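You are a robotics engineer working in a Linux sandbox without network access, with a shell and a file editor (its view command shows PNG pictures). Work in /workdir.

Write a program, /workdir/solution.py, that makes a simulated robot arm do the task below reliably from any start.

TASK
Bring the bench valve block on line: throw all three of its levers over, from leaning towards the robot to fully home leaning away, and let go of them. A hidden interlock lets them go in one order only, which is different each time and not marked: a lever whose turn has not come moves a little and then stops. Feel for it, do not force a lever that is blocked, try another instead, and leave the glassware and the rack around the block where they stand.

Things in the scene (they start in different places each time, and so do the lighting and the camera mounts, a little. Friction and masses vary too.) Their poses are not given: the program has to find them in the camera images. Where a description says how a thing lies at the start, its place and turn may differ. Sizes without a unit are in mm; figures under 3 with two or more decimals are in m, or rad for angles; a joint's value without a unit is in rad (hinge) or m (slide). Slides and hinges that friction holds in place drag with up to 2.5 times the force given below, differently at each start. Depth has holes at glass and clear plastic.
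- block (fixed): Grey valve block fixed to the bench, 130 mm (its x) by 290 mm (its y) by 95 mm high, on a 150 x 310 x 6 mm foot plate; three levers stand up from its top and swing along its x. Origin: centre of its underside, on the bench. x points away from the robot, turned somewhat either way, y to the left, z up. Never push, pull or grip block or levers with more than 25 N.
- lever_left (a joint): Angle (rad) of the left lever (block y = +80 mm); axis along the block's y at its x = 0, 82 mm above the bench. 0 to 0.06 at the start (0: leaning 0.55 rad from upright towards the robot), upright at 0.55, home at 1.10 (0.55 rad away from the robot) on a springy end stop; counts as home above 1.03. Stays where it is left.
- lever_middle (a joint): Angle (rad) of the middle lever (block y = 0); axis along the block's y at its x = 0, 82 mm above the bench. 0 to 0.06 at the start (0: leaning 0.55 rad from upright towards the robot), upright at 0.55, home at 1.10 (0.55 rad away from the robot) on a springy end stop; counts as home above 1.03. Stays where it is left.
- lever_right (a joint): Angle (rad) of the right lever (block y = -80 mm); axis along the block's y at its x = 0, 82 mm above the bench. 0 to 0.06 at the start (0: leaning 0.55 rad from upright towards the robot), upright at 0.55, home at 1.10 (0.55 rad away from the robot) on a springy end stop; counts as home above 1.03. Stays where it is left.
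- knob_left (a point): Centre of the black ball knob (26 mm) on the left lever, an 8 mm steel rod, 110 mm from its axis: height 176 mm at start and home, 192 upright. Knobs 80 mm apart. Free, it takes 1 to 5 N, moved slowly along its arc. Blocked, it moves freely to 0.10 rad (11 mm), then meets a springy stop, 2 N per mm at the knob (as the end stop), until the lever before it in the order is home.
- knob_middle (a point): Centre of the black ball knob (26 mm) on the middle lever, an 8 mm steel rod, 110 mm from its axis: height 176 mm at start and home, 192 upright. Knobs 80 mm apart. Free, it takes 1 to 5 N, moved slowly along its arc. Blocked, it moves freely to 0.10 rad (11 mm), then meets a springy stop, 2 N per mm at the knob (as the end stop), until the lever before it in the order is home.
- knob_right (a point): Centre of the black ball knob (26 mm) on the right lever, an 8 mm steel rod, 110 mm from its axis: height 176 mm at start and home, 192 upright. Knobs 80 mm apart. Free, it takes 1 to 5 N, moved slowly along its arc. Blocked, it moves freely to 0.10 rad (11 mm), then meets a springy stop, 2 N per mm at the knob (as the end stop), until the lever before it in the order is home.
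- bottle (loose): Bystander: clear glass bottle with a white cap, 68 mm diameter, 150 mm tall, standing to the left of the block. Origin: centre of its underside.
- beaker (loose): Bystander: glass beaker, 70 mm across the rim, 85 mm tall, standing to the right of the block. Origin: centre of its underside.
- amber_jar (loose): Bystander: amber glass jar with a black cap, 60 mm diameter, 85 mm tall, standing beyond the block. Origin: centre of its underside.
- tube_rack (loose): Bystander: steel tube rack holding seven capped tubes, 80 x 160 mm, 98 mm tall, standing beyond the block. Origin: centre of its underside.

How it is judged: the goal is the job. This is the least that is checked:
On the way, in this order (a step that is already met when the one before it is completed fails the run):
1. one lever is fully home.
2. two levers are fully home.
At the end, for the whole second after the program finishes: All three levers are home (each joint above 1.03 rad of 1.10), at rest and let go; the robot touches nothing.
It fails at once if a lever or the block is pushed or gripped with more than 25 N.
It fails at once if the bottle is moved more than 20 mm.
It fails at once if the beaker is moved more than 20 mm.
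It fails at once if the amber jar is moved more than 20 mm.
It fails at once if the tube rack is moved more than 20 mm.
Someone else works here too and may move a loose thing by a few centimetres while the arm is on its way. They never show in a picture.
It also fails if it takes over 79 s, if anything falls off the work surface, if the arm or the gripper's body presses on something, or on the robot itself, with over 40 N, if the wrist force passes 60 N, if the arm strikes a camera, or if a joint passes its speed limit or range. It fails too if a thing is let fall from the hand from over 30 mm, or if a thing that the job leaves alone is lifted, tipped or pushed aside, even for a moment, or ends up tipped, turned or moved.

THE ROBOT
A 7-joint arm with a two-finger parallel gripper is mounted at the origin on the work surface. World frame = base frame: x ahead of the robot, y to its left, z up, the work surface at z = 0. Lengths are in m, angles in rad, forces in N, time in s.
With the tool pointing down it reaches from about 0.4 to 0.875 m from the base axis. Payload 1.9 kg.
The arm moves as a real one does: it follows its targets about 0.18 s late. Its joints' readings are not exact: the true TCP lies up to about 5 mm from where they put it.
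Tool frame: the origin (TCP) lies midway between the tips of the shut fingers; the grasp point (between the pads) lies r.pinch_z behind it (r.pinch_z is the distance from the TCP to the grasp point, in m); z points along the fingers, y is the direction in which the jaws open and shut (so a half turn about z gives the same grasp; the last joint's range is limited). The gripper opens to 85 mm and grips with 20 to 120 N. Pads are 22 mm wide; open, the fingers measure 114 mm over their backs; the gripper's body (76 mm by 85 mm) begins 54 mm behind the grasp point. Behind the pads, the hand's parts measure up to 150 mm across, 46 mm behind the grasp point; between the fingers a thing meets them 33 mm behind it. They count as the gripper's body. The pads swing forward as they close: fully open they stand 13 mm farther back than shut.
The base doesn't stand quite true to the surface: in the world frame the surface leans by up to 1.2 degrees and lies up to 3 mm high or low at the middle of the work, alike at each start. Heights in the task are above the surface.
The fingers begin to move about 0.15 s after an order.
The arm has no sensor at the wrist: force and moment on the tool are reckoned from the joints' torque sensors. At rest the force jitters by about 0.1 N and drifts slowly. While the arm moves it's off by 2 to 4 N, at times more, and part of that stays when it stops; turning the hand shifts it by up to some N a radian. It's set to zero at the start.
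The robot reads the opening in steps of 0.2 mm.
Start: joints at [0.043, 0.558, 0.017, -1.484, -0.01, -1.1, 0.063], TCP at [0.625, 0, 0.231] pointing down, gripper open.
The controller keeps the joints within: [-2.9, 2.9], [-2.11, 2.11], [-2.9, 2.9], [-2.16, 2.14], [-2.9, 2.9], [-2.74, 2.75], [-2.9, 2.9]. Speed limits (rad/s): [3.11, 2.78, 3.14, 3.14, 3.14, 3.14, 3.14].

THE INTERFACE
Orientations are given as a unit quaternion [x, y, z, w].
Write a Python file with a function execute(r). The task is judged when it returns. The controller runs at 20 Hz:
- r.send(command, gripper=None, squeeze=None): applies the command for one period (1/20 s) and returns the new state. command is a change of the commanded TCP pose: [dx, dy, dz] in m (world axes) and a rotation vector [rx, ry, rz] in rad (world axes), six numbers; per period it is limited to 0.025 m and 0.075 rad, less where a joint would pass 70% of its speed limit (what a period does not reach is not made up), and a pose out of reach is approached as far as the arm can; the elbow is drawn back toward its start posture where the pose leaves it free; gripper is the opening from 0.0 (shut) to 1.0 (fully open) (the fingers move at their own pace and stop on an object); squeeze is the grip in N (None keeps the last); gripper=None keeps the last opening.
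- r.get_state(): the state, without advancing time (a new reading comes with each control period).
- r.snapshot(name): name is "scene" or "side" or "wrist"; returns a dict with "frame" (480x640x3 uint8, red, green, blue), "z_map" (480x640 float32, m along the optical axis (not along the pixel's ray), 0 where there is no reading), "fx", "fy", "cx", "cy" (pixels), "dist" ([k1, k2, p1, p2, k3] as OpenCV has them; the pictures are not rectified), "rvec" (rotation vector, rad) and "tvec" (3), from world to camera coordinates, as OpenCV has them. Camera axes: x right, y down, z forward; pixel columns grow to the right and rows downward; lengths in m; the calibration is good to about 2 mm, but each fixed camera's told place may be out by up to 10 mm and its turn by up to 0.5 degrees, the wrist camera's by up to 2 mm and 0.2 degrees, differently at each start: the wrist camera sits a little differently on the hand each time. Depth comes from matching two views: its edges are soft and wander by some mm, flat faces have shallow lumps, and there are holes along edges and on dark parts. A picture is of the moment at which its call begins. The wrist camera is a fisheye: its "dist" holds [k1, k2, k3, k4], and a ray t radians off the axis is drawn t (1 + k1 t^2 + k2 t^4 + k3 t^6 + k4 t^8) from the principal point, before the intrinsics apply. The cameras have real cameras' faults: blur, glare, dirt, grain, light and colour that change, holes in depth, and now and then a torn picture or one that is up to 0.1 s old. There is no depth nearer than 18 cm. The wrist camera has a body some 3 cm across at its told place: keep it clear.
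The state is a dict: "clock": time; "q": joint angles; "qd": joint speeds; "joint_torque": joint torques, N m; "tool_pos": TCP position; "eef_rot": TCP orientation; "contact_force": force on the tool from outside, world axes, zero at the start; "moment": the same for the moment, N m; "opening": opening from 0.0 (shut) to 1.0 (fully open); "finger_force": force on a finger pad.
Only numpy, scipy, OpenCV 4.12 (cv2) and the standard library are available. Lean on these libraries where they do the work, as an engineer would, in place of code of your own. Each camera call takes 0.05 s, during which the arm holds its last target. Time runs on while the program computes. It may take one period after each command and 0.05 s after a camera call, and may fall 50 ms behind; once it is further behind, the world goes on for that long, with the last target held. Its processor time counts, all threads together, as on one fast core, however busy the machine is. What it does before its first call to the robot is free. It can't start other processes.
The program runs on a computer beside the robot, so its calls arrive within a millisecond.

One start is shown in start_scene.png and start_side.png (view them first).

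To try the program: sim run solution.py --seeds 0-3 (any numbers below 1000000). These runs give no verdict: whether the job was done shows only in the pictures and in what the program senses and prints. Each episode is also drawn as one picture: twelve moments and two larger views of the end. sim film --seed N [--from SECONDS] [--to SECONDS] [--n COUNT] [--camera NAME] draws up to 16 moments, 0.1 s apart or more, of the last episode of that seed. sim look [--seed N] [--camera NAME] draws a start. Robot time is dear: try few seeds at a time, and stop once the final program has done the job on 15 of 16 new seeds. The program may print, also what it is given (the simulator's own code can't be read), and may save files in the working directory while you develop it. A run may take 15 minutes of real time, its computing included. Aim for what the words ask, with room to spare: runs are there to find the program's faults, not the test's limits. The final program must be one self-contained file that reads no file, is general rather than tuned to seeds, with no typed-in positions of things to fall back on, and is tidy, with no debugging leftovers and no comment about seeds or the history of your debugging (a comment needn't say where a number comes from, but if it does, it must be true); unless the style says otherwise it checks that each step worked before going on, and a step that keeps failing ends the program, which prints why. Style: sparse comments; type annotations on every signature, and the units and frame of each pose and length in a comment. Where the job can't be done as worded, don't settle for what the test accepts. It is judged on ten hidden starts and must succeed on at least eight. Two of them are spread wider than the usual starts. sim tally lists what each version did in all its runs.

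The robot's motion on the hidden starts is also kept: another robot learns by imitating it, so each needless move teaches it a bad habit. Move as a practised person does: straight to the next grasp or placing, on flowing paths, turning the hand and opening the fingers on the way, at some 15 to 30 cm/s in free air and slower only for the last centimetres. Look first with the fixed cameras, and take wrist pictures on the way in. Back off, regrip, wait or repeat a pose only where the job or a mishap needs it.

View /workdir/start_scene.png

View /workdir/start_side.png

```bash
cd /workdir; ls -la; sim --help; sim run --help; sim look --help; nproc; python3 -V
```

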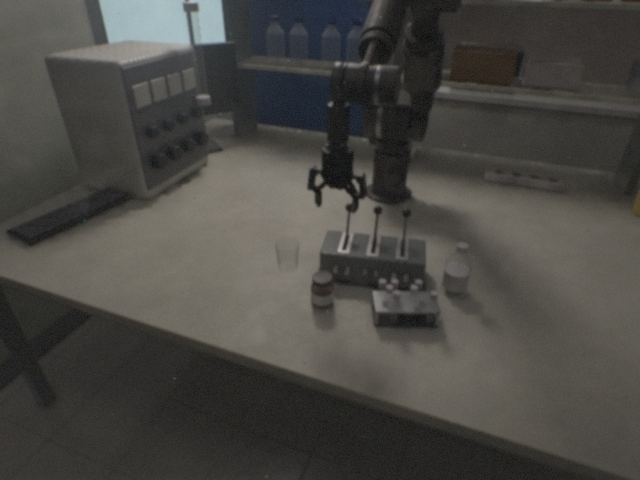

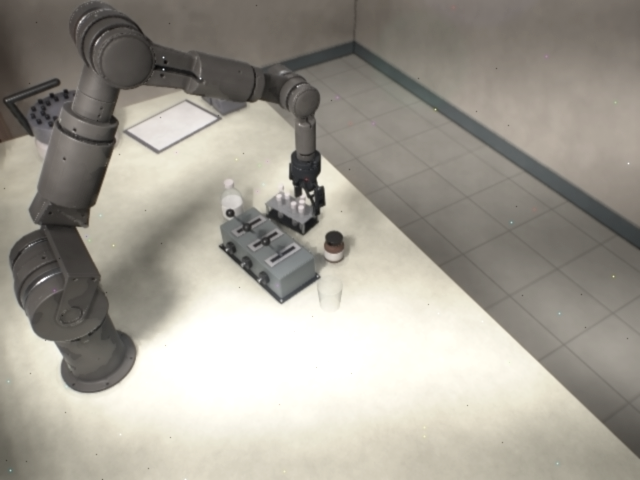

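```text
total 704
drwxr-xr-x  3 agent agent   4096 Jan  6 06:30 .
drwxr-xr-x 23 root  root    4096 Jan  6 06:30 ..
drwxr-xr-x  2 agent agent   4096 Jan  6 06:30 pics
-rw-r--r--  1 agent agent 394307 Jan  1  1970 start_scene.png
-rw-r--r--  1 agent agent 308651 Jan  1  1970 start_side.png
usage: sim [-h] {run,look,film,tally} ...

positional arguments:
  {run,look,film,tally}

options:
  -h, --help            show this help message and exit
usage: sim run [-h] [--seeds SEEDS] [--film] program

positional arguments:
  program

options:
  -h, --help     show this help message and exit
  --seeds SEEDS
  --film
usage: sim look [-h] [--seed SEED] [--camera CAMERA]

options:
  -h, --help       show this help message and exit
  --seed SEED
  --camera CAMERA
4
Python 3.13.15
```

```bash
cd /workdir; mkdir -p data; cat > grab.py <<'E'
import pickle, os, time
def execute(r):
    d={n:r.snapshot(n) for n in ("scene","side","wrist")}
    d['state']=r.get_state(); d['pinch']=r.pinch_z
    n=len(os.listdir('data'))
    pickle.dump(d,open(f'data/g{n}.pkl','wb'))
    print(n,d['state'],r.pinch_z, [a for a in dir(r) if a[0]!='_'])
    for k in ("scene","side","wrist"): print(k,{a:b for a,b in d[k].items() if a not in('frame','z_map')})
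E
time sim run grab.py --seeds 0-3; ls pics data; sim tally
```

```text
seed 0: ran (1.45 s)
  peaks (forces smoothed over 0.04 s; joint_speed as a share of its limit): {'wrist_N': 0.14, 'joint_speed': 0.0}
  printed:
    3 {'clock': 0.15, 'q': array([ 0.04318855,  0.5577565 ,  0.01738778, -1.48482455, -0.01020927,
           -1.09959619,  0.06259901]), 'qd': array([ 0.00050918, -0.00502112, -0.00075852,  0.00082624,  0.00111995,
           -0.00026794,  0.00021418]), 'joint_torque': array([ 4.53265181e-01, -7.16376928e+01, -2.22059561e+00,  2.05300122e+01,
           -6.59331860e-01,  6.15888770e-02,  3.71881889e-03]), 'tool_pos': array([6.24750145e-01, 6.06806189e-05, 2.31105551e-01]), 'eef_rot': array([ 9.99999968e-01, -1.39547711e-06, -2.50452534e-04, -3.85946808e-05]), 'contact_force': array([-0.29314125, -0.21164152,  0.0508434 ]), 'moment': array([-0.03861167,  0.04080249,  0.00736826]), 'finger_force': 0.0, 'opening': 0.9989461358313818} 0.0187 ['Unreachable', 'get_state', 'pinch_z', 'send', 'snapshot']
    scene {'fx': 429.8, 'fy': 429.6, 'cx': 320.5, 'cy': 239.9, 'dist': array([-0.028 ,  0.0185,  0.    ,  0.    ,  0.    ]), 'rvec': array([ 1.33800031,  1.98067575, -1.0439212 ]), 'tvec': array([ 0.25425445, -0.21570461,  1.69056753])}
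    side {'fx': 539.6, 'fy': 539.6, 'cx': 319.5, 'cy': 239.5, 'dist': array([0., 0., 0., 0., 0.]), 'rvec': array([ 2.29597864, -0.60098361,  0.26013709]), 'tvec': array([-0.57095707,  0.27853577,  1.36002224])}
    wrist {'fx': 213.0, 'fy': 213.1, 'cx': 319.5, 'cy': 239.5, 'dist': array([-0.0129, -0.0052,  0.    ,  0.    ]), 'rvec': array([-2.06908278,  2.07003137,  0.29668303]), 'tvec': array([-0.01293592,  0.56325723,  0.55387905])}
seed 1: ran (1.45 s)
  peaks (forces smoothed over 0.04 s; joint_speed as a share of its limit): {'wrist_N': 0.14, 'joint_speed': 0.0}
  printed:
    2 {'clock': 0.15, 'q': array([ 0.04319037,  0.55775576,  0.01738621, -1.48481628, -0.01021014,
           -1.09959634,  0.06259697]), 'qd': array([-0.00084248, -0.00537744, -0.00089301, -0.00085918, -0.0009154 ,
           -0.00106459,  0.00043114]), 'joint_torque': array([ 2.24750206e-01, -7.16301180e+01, -2.40232591e+00,  2.05612670e+01,
           -7.54177980e-01,  5.20836660e-02,  1.47633308e-03]), 'tool_pos': array([6.24754209e-01, 6.08865889e-05, 2.31109065e-01]), 'eef_rot': array([ 9.99999969e-01,  3.23170561e-08, -2.45992801e-04, -3.80419249e-05]), 'contact_force': array([-0.40354797,  0.13067218,  0.01814111]), 'moment': array([ 0.00471529,  0.01922297, -0.00415401]), 'finger_force': 0.0, 'opening': 0.9989461358313818} 0.0187 ['Unreachable', 'get_state', 'pinch_z', 'send', 'snapshot']
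    scene {'fx': 429.8, 'fy': 429.6, 'cx': 320.5, 'cy': 239.9, 'dist': array([-0.028 ,  0.0185,  0.    ,  0.    ,  0.    ]), 'rvec': array([ 1.35442907,  1.94461135, -1.04559587]), 'tvec': array([ 0.2341865 , -0.22699715,  1.67358942])}
    side {'fx': 539.6, 'fy': 539.6, 'cx': 319.5, 'cy': 239.5, 'dist': array([0., 0., 0., 0., 0.]), 'rvec': array([ 2.29302238, -0.645675  ,  0.24448614]), 'tvec': array([-0.55785179,  0.30323645,  1.36331794])}
    wrist {'fx': 213.0, 'fy': 213.1, 'cx': 319.5, 'cy': 239.5, 'dist': array([-0.0129, -0.0052,  0.    ,  0.    ]), 'rvec': array([-2.06908278,  2.07003137,  0.29668303]), 'tvec': array([-0.01293691,  0.5632567 ,  0.55388071])}
seed 2: ran (1.45 s)
  peaks (forces smoothed over 0.04 s; joint_speed as a share of its limit): {'wrist_N': 0.14, 'joint_speed': 0.0}
  printed:
    1 {'clock': 0.15, 'q': array([ 0.04319377,  0.55775752,  0.01739042, -1.48482459, -0.01021477,
           -1.09960285,  0.06259845]), 'qd': array([ 7.74811029e-04, -6.15140226e-03,  8.36163094e-04, -7.41859170e-05,
           -6.89181871e-04,  4.63738628e-04,  1.51336988e-03]), 'joint_torque': array([ 9.05275961e-01, -7.19923428e+01, -1.98007546e+00,  2.07215677e+01,
           -7.21253993e-01,  4.60501280e-05, -1.72813731e-02]), 'tool_pos': array([6.24748338e-01, 6.37440111e-05, 2.31104998e-01]), 'eef_rot': array([ 9.99999967e-01,  3.87253072e-06, -2.54189834e-04, -3.66134813e-05]), 'contact_force': array([-0.34730474, -0.90413661, -0.60544772]), 'moment': array([ 0.09982185, -0.02018321, -0.02663039]), 'finger_force': 0.0, 'opening': 0.9989461358313818} 0.0187 ['Unreachable', 'get_state', 'pinch_z', 'send', 'snapshot']
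    scene {'fx': 429.8, 'fy': 429.6, 'cx': 320.5, 'cy': 239.9, 'dist': array([-0.028 ,  0.0185,  0.    ,  0.    ,  0.    ]), 'rvec': array([ 1.35402804,  1.97588355, -1.07563521]), 'tvec': array([ 0.27557516, -0.23417854,  1.69459146])}
    side {'fx': 539.6, 'fy': 539.6, 'cx': 319.5, 'cy': 239.5, 'dist': array([0., 0., 0., 0., 0.]), 'rvec': array([ 2.30979278, -0.62689237,  0.27544744]), 'tvec': array([-0.58412743,  0.29706477,  1.36861396])}
    wrist {'fx': 213.0, 'fy': 213.1, 'cx': 319.5, 'cy': 239.5, 'dist': array([-0.0129, -0.0052,  0.    ,  0.    ]), 'rvec': array([-2.06908278,  2.07003137,  0.29668303]), 'tvec': array([-0.01293794,  0.56325464,  0.55388218])}
seed 3: ran (1.45 s)
  peaks (forces smoothed over 0.04 s; joint_speed as a share of its limit): {'wrist_N': 0.14, 'joint_speed': 0.0}
  printed:
    0 {'clock': 0.15, 'q': array([ 0.04318747,  0.55775896,  0.01738941, -1.48482131, -0.01020578,
           -1.09959645,  0.06259623]), 'qd': array([ 5.06917729e-04, -5.03749204e-03,  2.66304547e-04,  3.10803300e-04,
           -3.22106090e-05,  1.82362551e-04, -6.89127084e-04]), 'joint_torque': array([ 5.56228996e-01, -7.20058996e+01, -2.12772076e+00,  2.10701684e+01,
           -7.34750156e-01,  2.24213604e-01, -2.62647484e-02]), 'tool_pos': array([6.24751485e-01, 6.20065392e-05, 2.31104887e-01]), 'eef_rot': array([ 9.99999968e-01, -6.55330051e-07, -2.50313851e-04, -4.06100328e-05]), 'contact_force': array([-1.0721918 , -0.34688052, -0.60411542]), 'moment': array([-0.0208927 ,  0.08656939, -0.01441621]), 'finger_force': 0.0, 'opening': 0.9989461358313818} 0.0187 ['Unreachable', 'get_state', 'pinch_z', 'send', 'snapshot']
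    scene {'fx': 429.8, 'fy': 429.6, 'cx': 320.5, 'cy': 239.9, 'dist': array([-0.028 ,  0.0185,  0.    ,  0.    ,  0.    ]), 'rvec': array([ 1.35348286,  1.97354841, -1.06294174]), 'tvec': array([ 0.27442969, -0.2342364 ,  1.69316487])}
    side {'fx': 539.6, 'fy': 539.6, 'cx': 319.5, 'cy': 239.5, 'dist': array([0., 0., 0., 0., 0.]), 'rvec': array([ 2.30077137, -0.62147385,  0.27960596]), 'tvec': array([-0.56598814,  0.28368477,  1.34253045])}
    wrist {'fx': 213.0, 'fy': 213.1, 'cx': 319.5, 'cy': 239.5, 'dist': array([-0.0129, -0.0052,  0.    ,  0.    ]), 'rvec': array([-2.06908278,  2.07003137,  0.29668303]), 'tvec': array([-0.01293649,  0.56325611,  0.55387987])}
4 run
data:
g0.pkl
g1.pkl
g2.pkl
g3.pkl

pics:
version 1, grab.py: 4 runs, on seeds 0-3; peak wrist force 0 N, highest fall 0 mm, largest shift of a thing to be left alone 0 mm
The program as it stands hasn't run.

real	0m5.051s
user	0m0.017s
sys	0m0.009s
```

```bash
cd /workdir; cat > show.py <<'E'
import pickle,sys,cv2,numpy as np
for i in sys.argv[1:]:
    d=pickle.load(open(f'data/g{i}.pkl','rb'))
    top=np.hstack([d[k]['frame'][...,::-1] for k in('scene','side','wrist')])
    bot=[]
    for k,(a,b) in zip(('scene','side','wrist'),((.8,1.8),(.9,1.7),(.15,.55))):
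        z=d[k]['z_map'];c=cv2.applyColorMap(np.clip((z-a)/(b-a)*255,0,255).astype('u1'),cv2.COLORMAP_TURBO);c[z==0]=0;bot.append(c)
    cv2.imwrite(f'v{i}.png',np.vstack([top,np.hstack(bot)]))
E
python3 show.py 0 1 2 3
```

View /workdir/v0.png

View /workdir/v1.png

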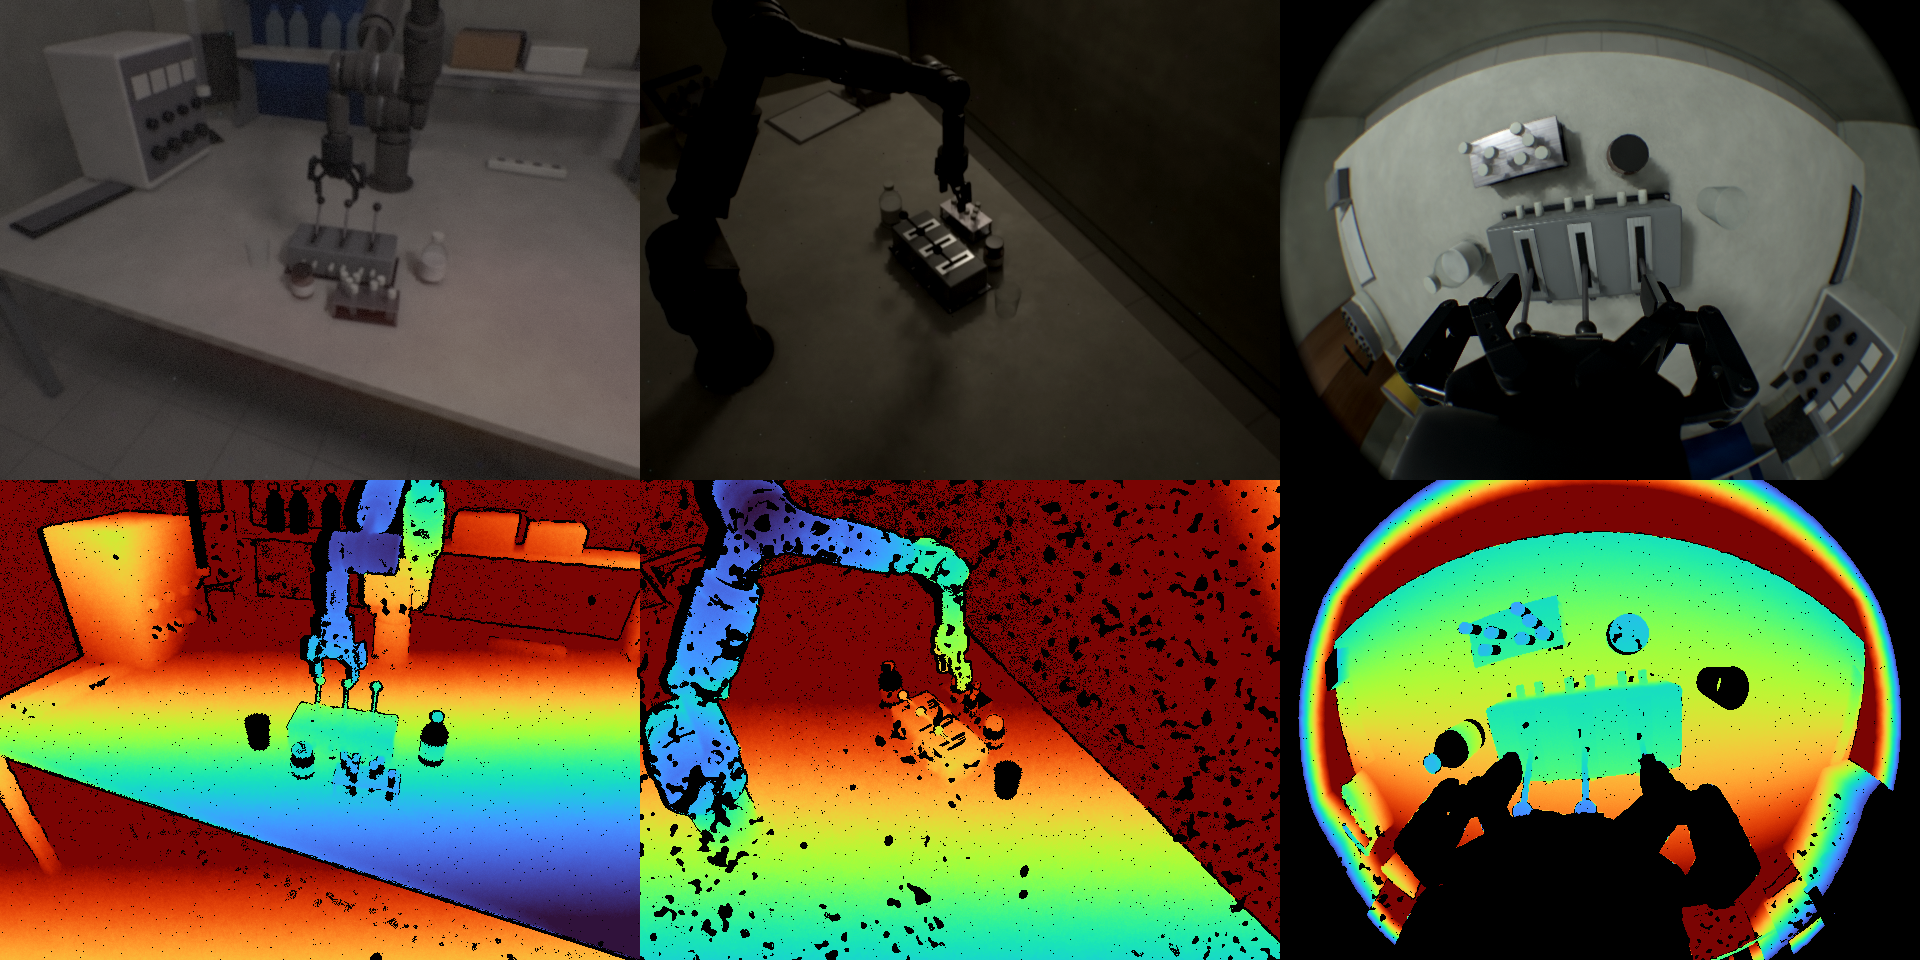

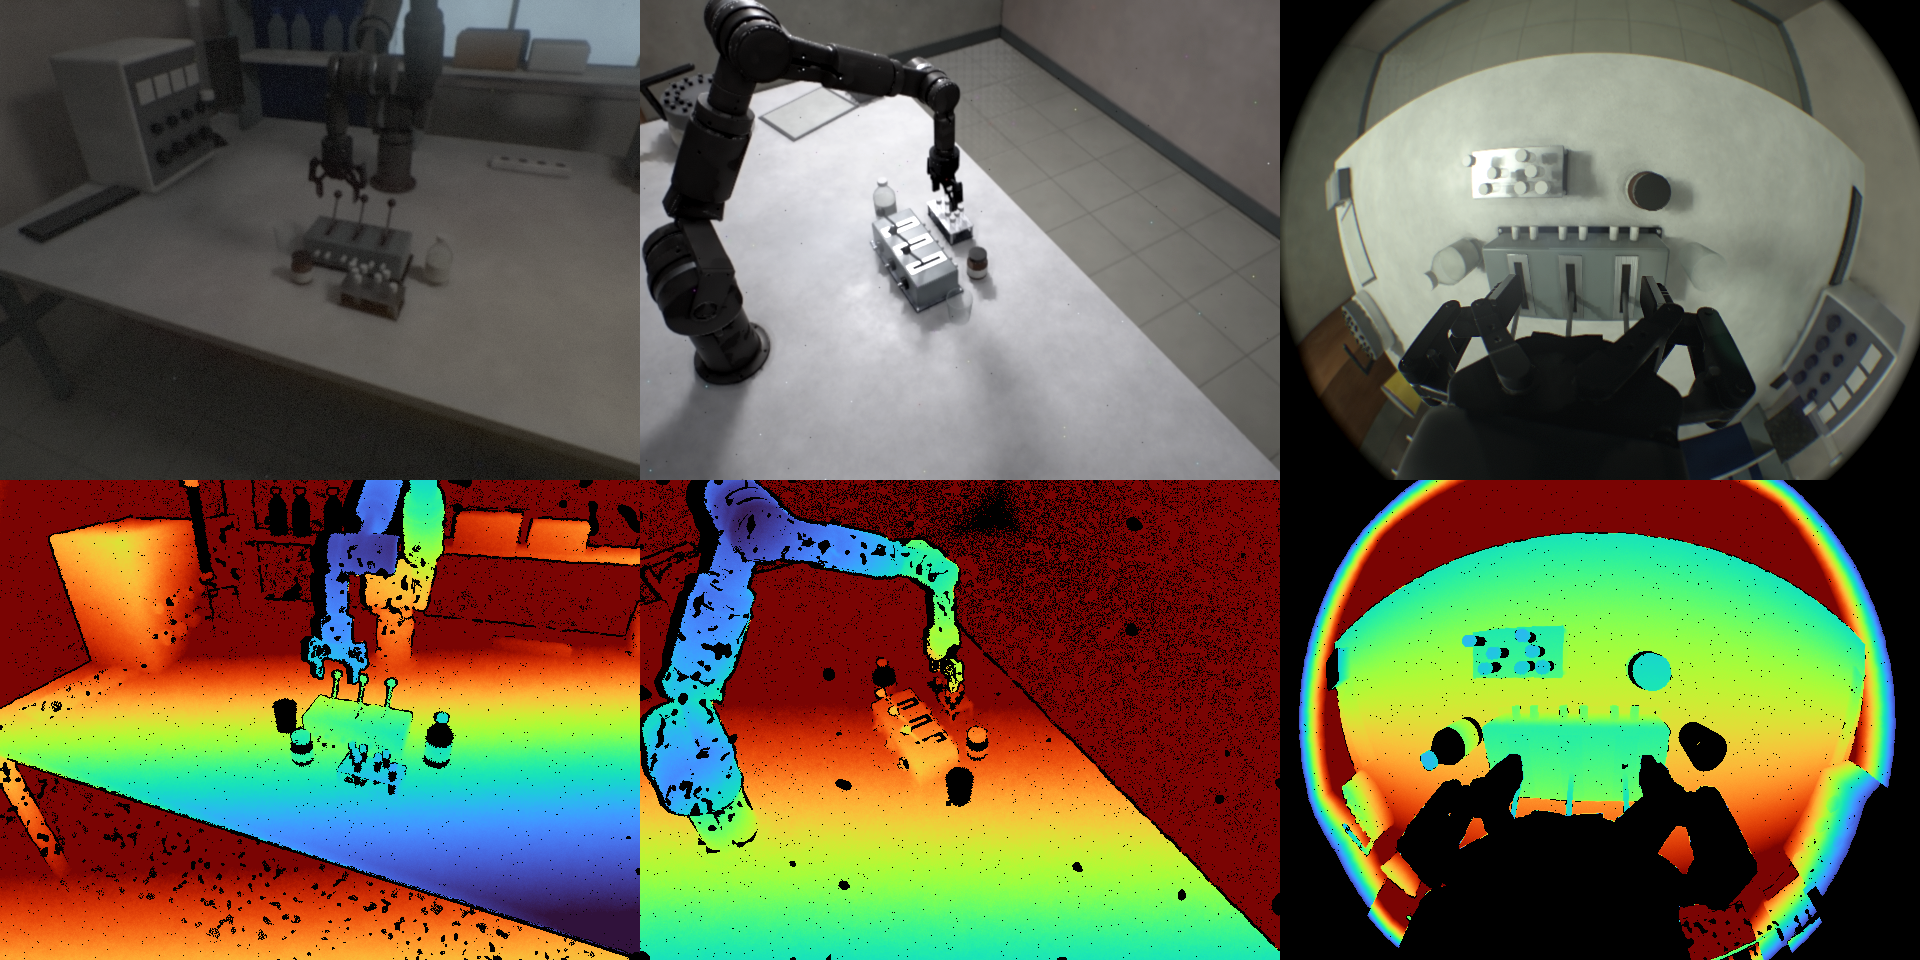

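```bash
cd /workdir; cat > top.py <<'E'
import pickle,sys,cv2,numpy as np
def cloud(s):
    v,u=np.nonzero(s['z_map']>0); z=s['z_map'][v,u]
    K=np.array([[s['fx'],0,s['cx']],[0,s['fy'],s['cy']],[0,0,1]])
    uv=np.c_[u,v].astype(float)[:,None]
    n=(cv2.fisheye.undistortPoints if len(s['dist'])==4 else cv2.undistortPoints)(uv,K,np.array(s['dist']))[:,0]
    P=np.c_[n*z[:,None],z];R=cv2.Rodrigues(np.array(s['rvec']))[0]
    return (P-s['tvec'])@R, s['frame'][v,u]
if __name__=='__main__':
  rows=[]
  for i in range(4):
    d=pickle.load(open(f'data/g{i}.pkl','rb'));row=[]
    for k in('scene','side','wrist'):
        P,c=cloud(d[k]);R=cv2.Rodrigues(np.array(d[k]['rvec']))[0]
        if i==0:print(k,-R.T@d[k]['tvec'],R[2])
        m=(P[:,0]>.35)&(P[:,0]<.85)&(abs(P[:,1])<.32)&(P[:,2]<.22);P=P[m];P=P[np.argsort(P[:,2])]
        im=np.zeros((500,640),'u1');im[((.85-P[:,0])*1000).astype(int),((.32-P[:,1])*1000).astype(int)]=np.clip(P[:,2]/.22*230+25,1,255)
        im=cv2.dilate(im,np.ones((2,2),'u1'));c=cv2.applyColorMap(im,cv2.COLORMAP_TURBO);c[im==0]=0;row.append(c)
    rows.append(np.hstack(row))
  cv2.imwrite('t.png',np.vstack(rows))
E
python3 top.py
```

View /workdir/t.png

```text
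scene [1.52420096 0.31981328 0.75598712] [-0.76808723 -0.31277601 -0.5587604 ]
side [ 0.0911969  -0.91218433  1.16739475] [ 0.36910036  0.59552788 -0.71352048]
wrist [ 0.69584806 -0.01363273  0.37392156] [-2.80111228e-01  9.25421683e-04 -9.59967105e-01]
```

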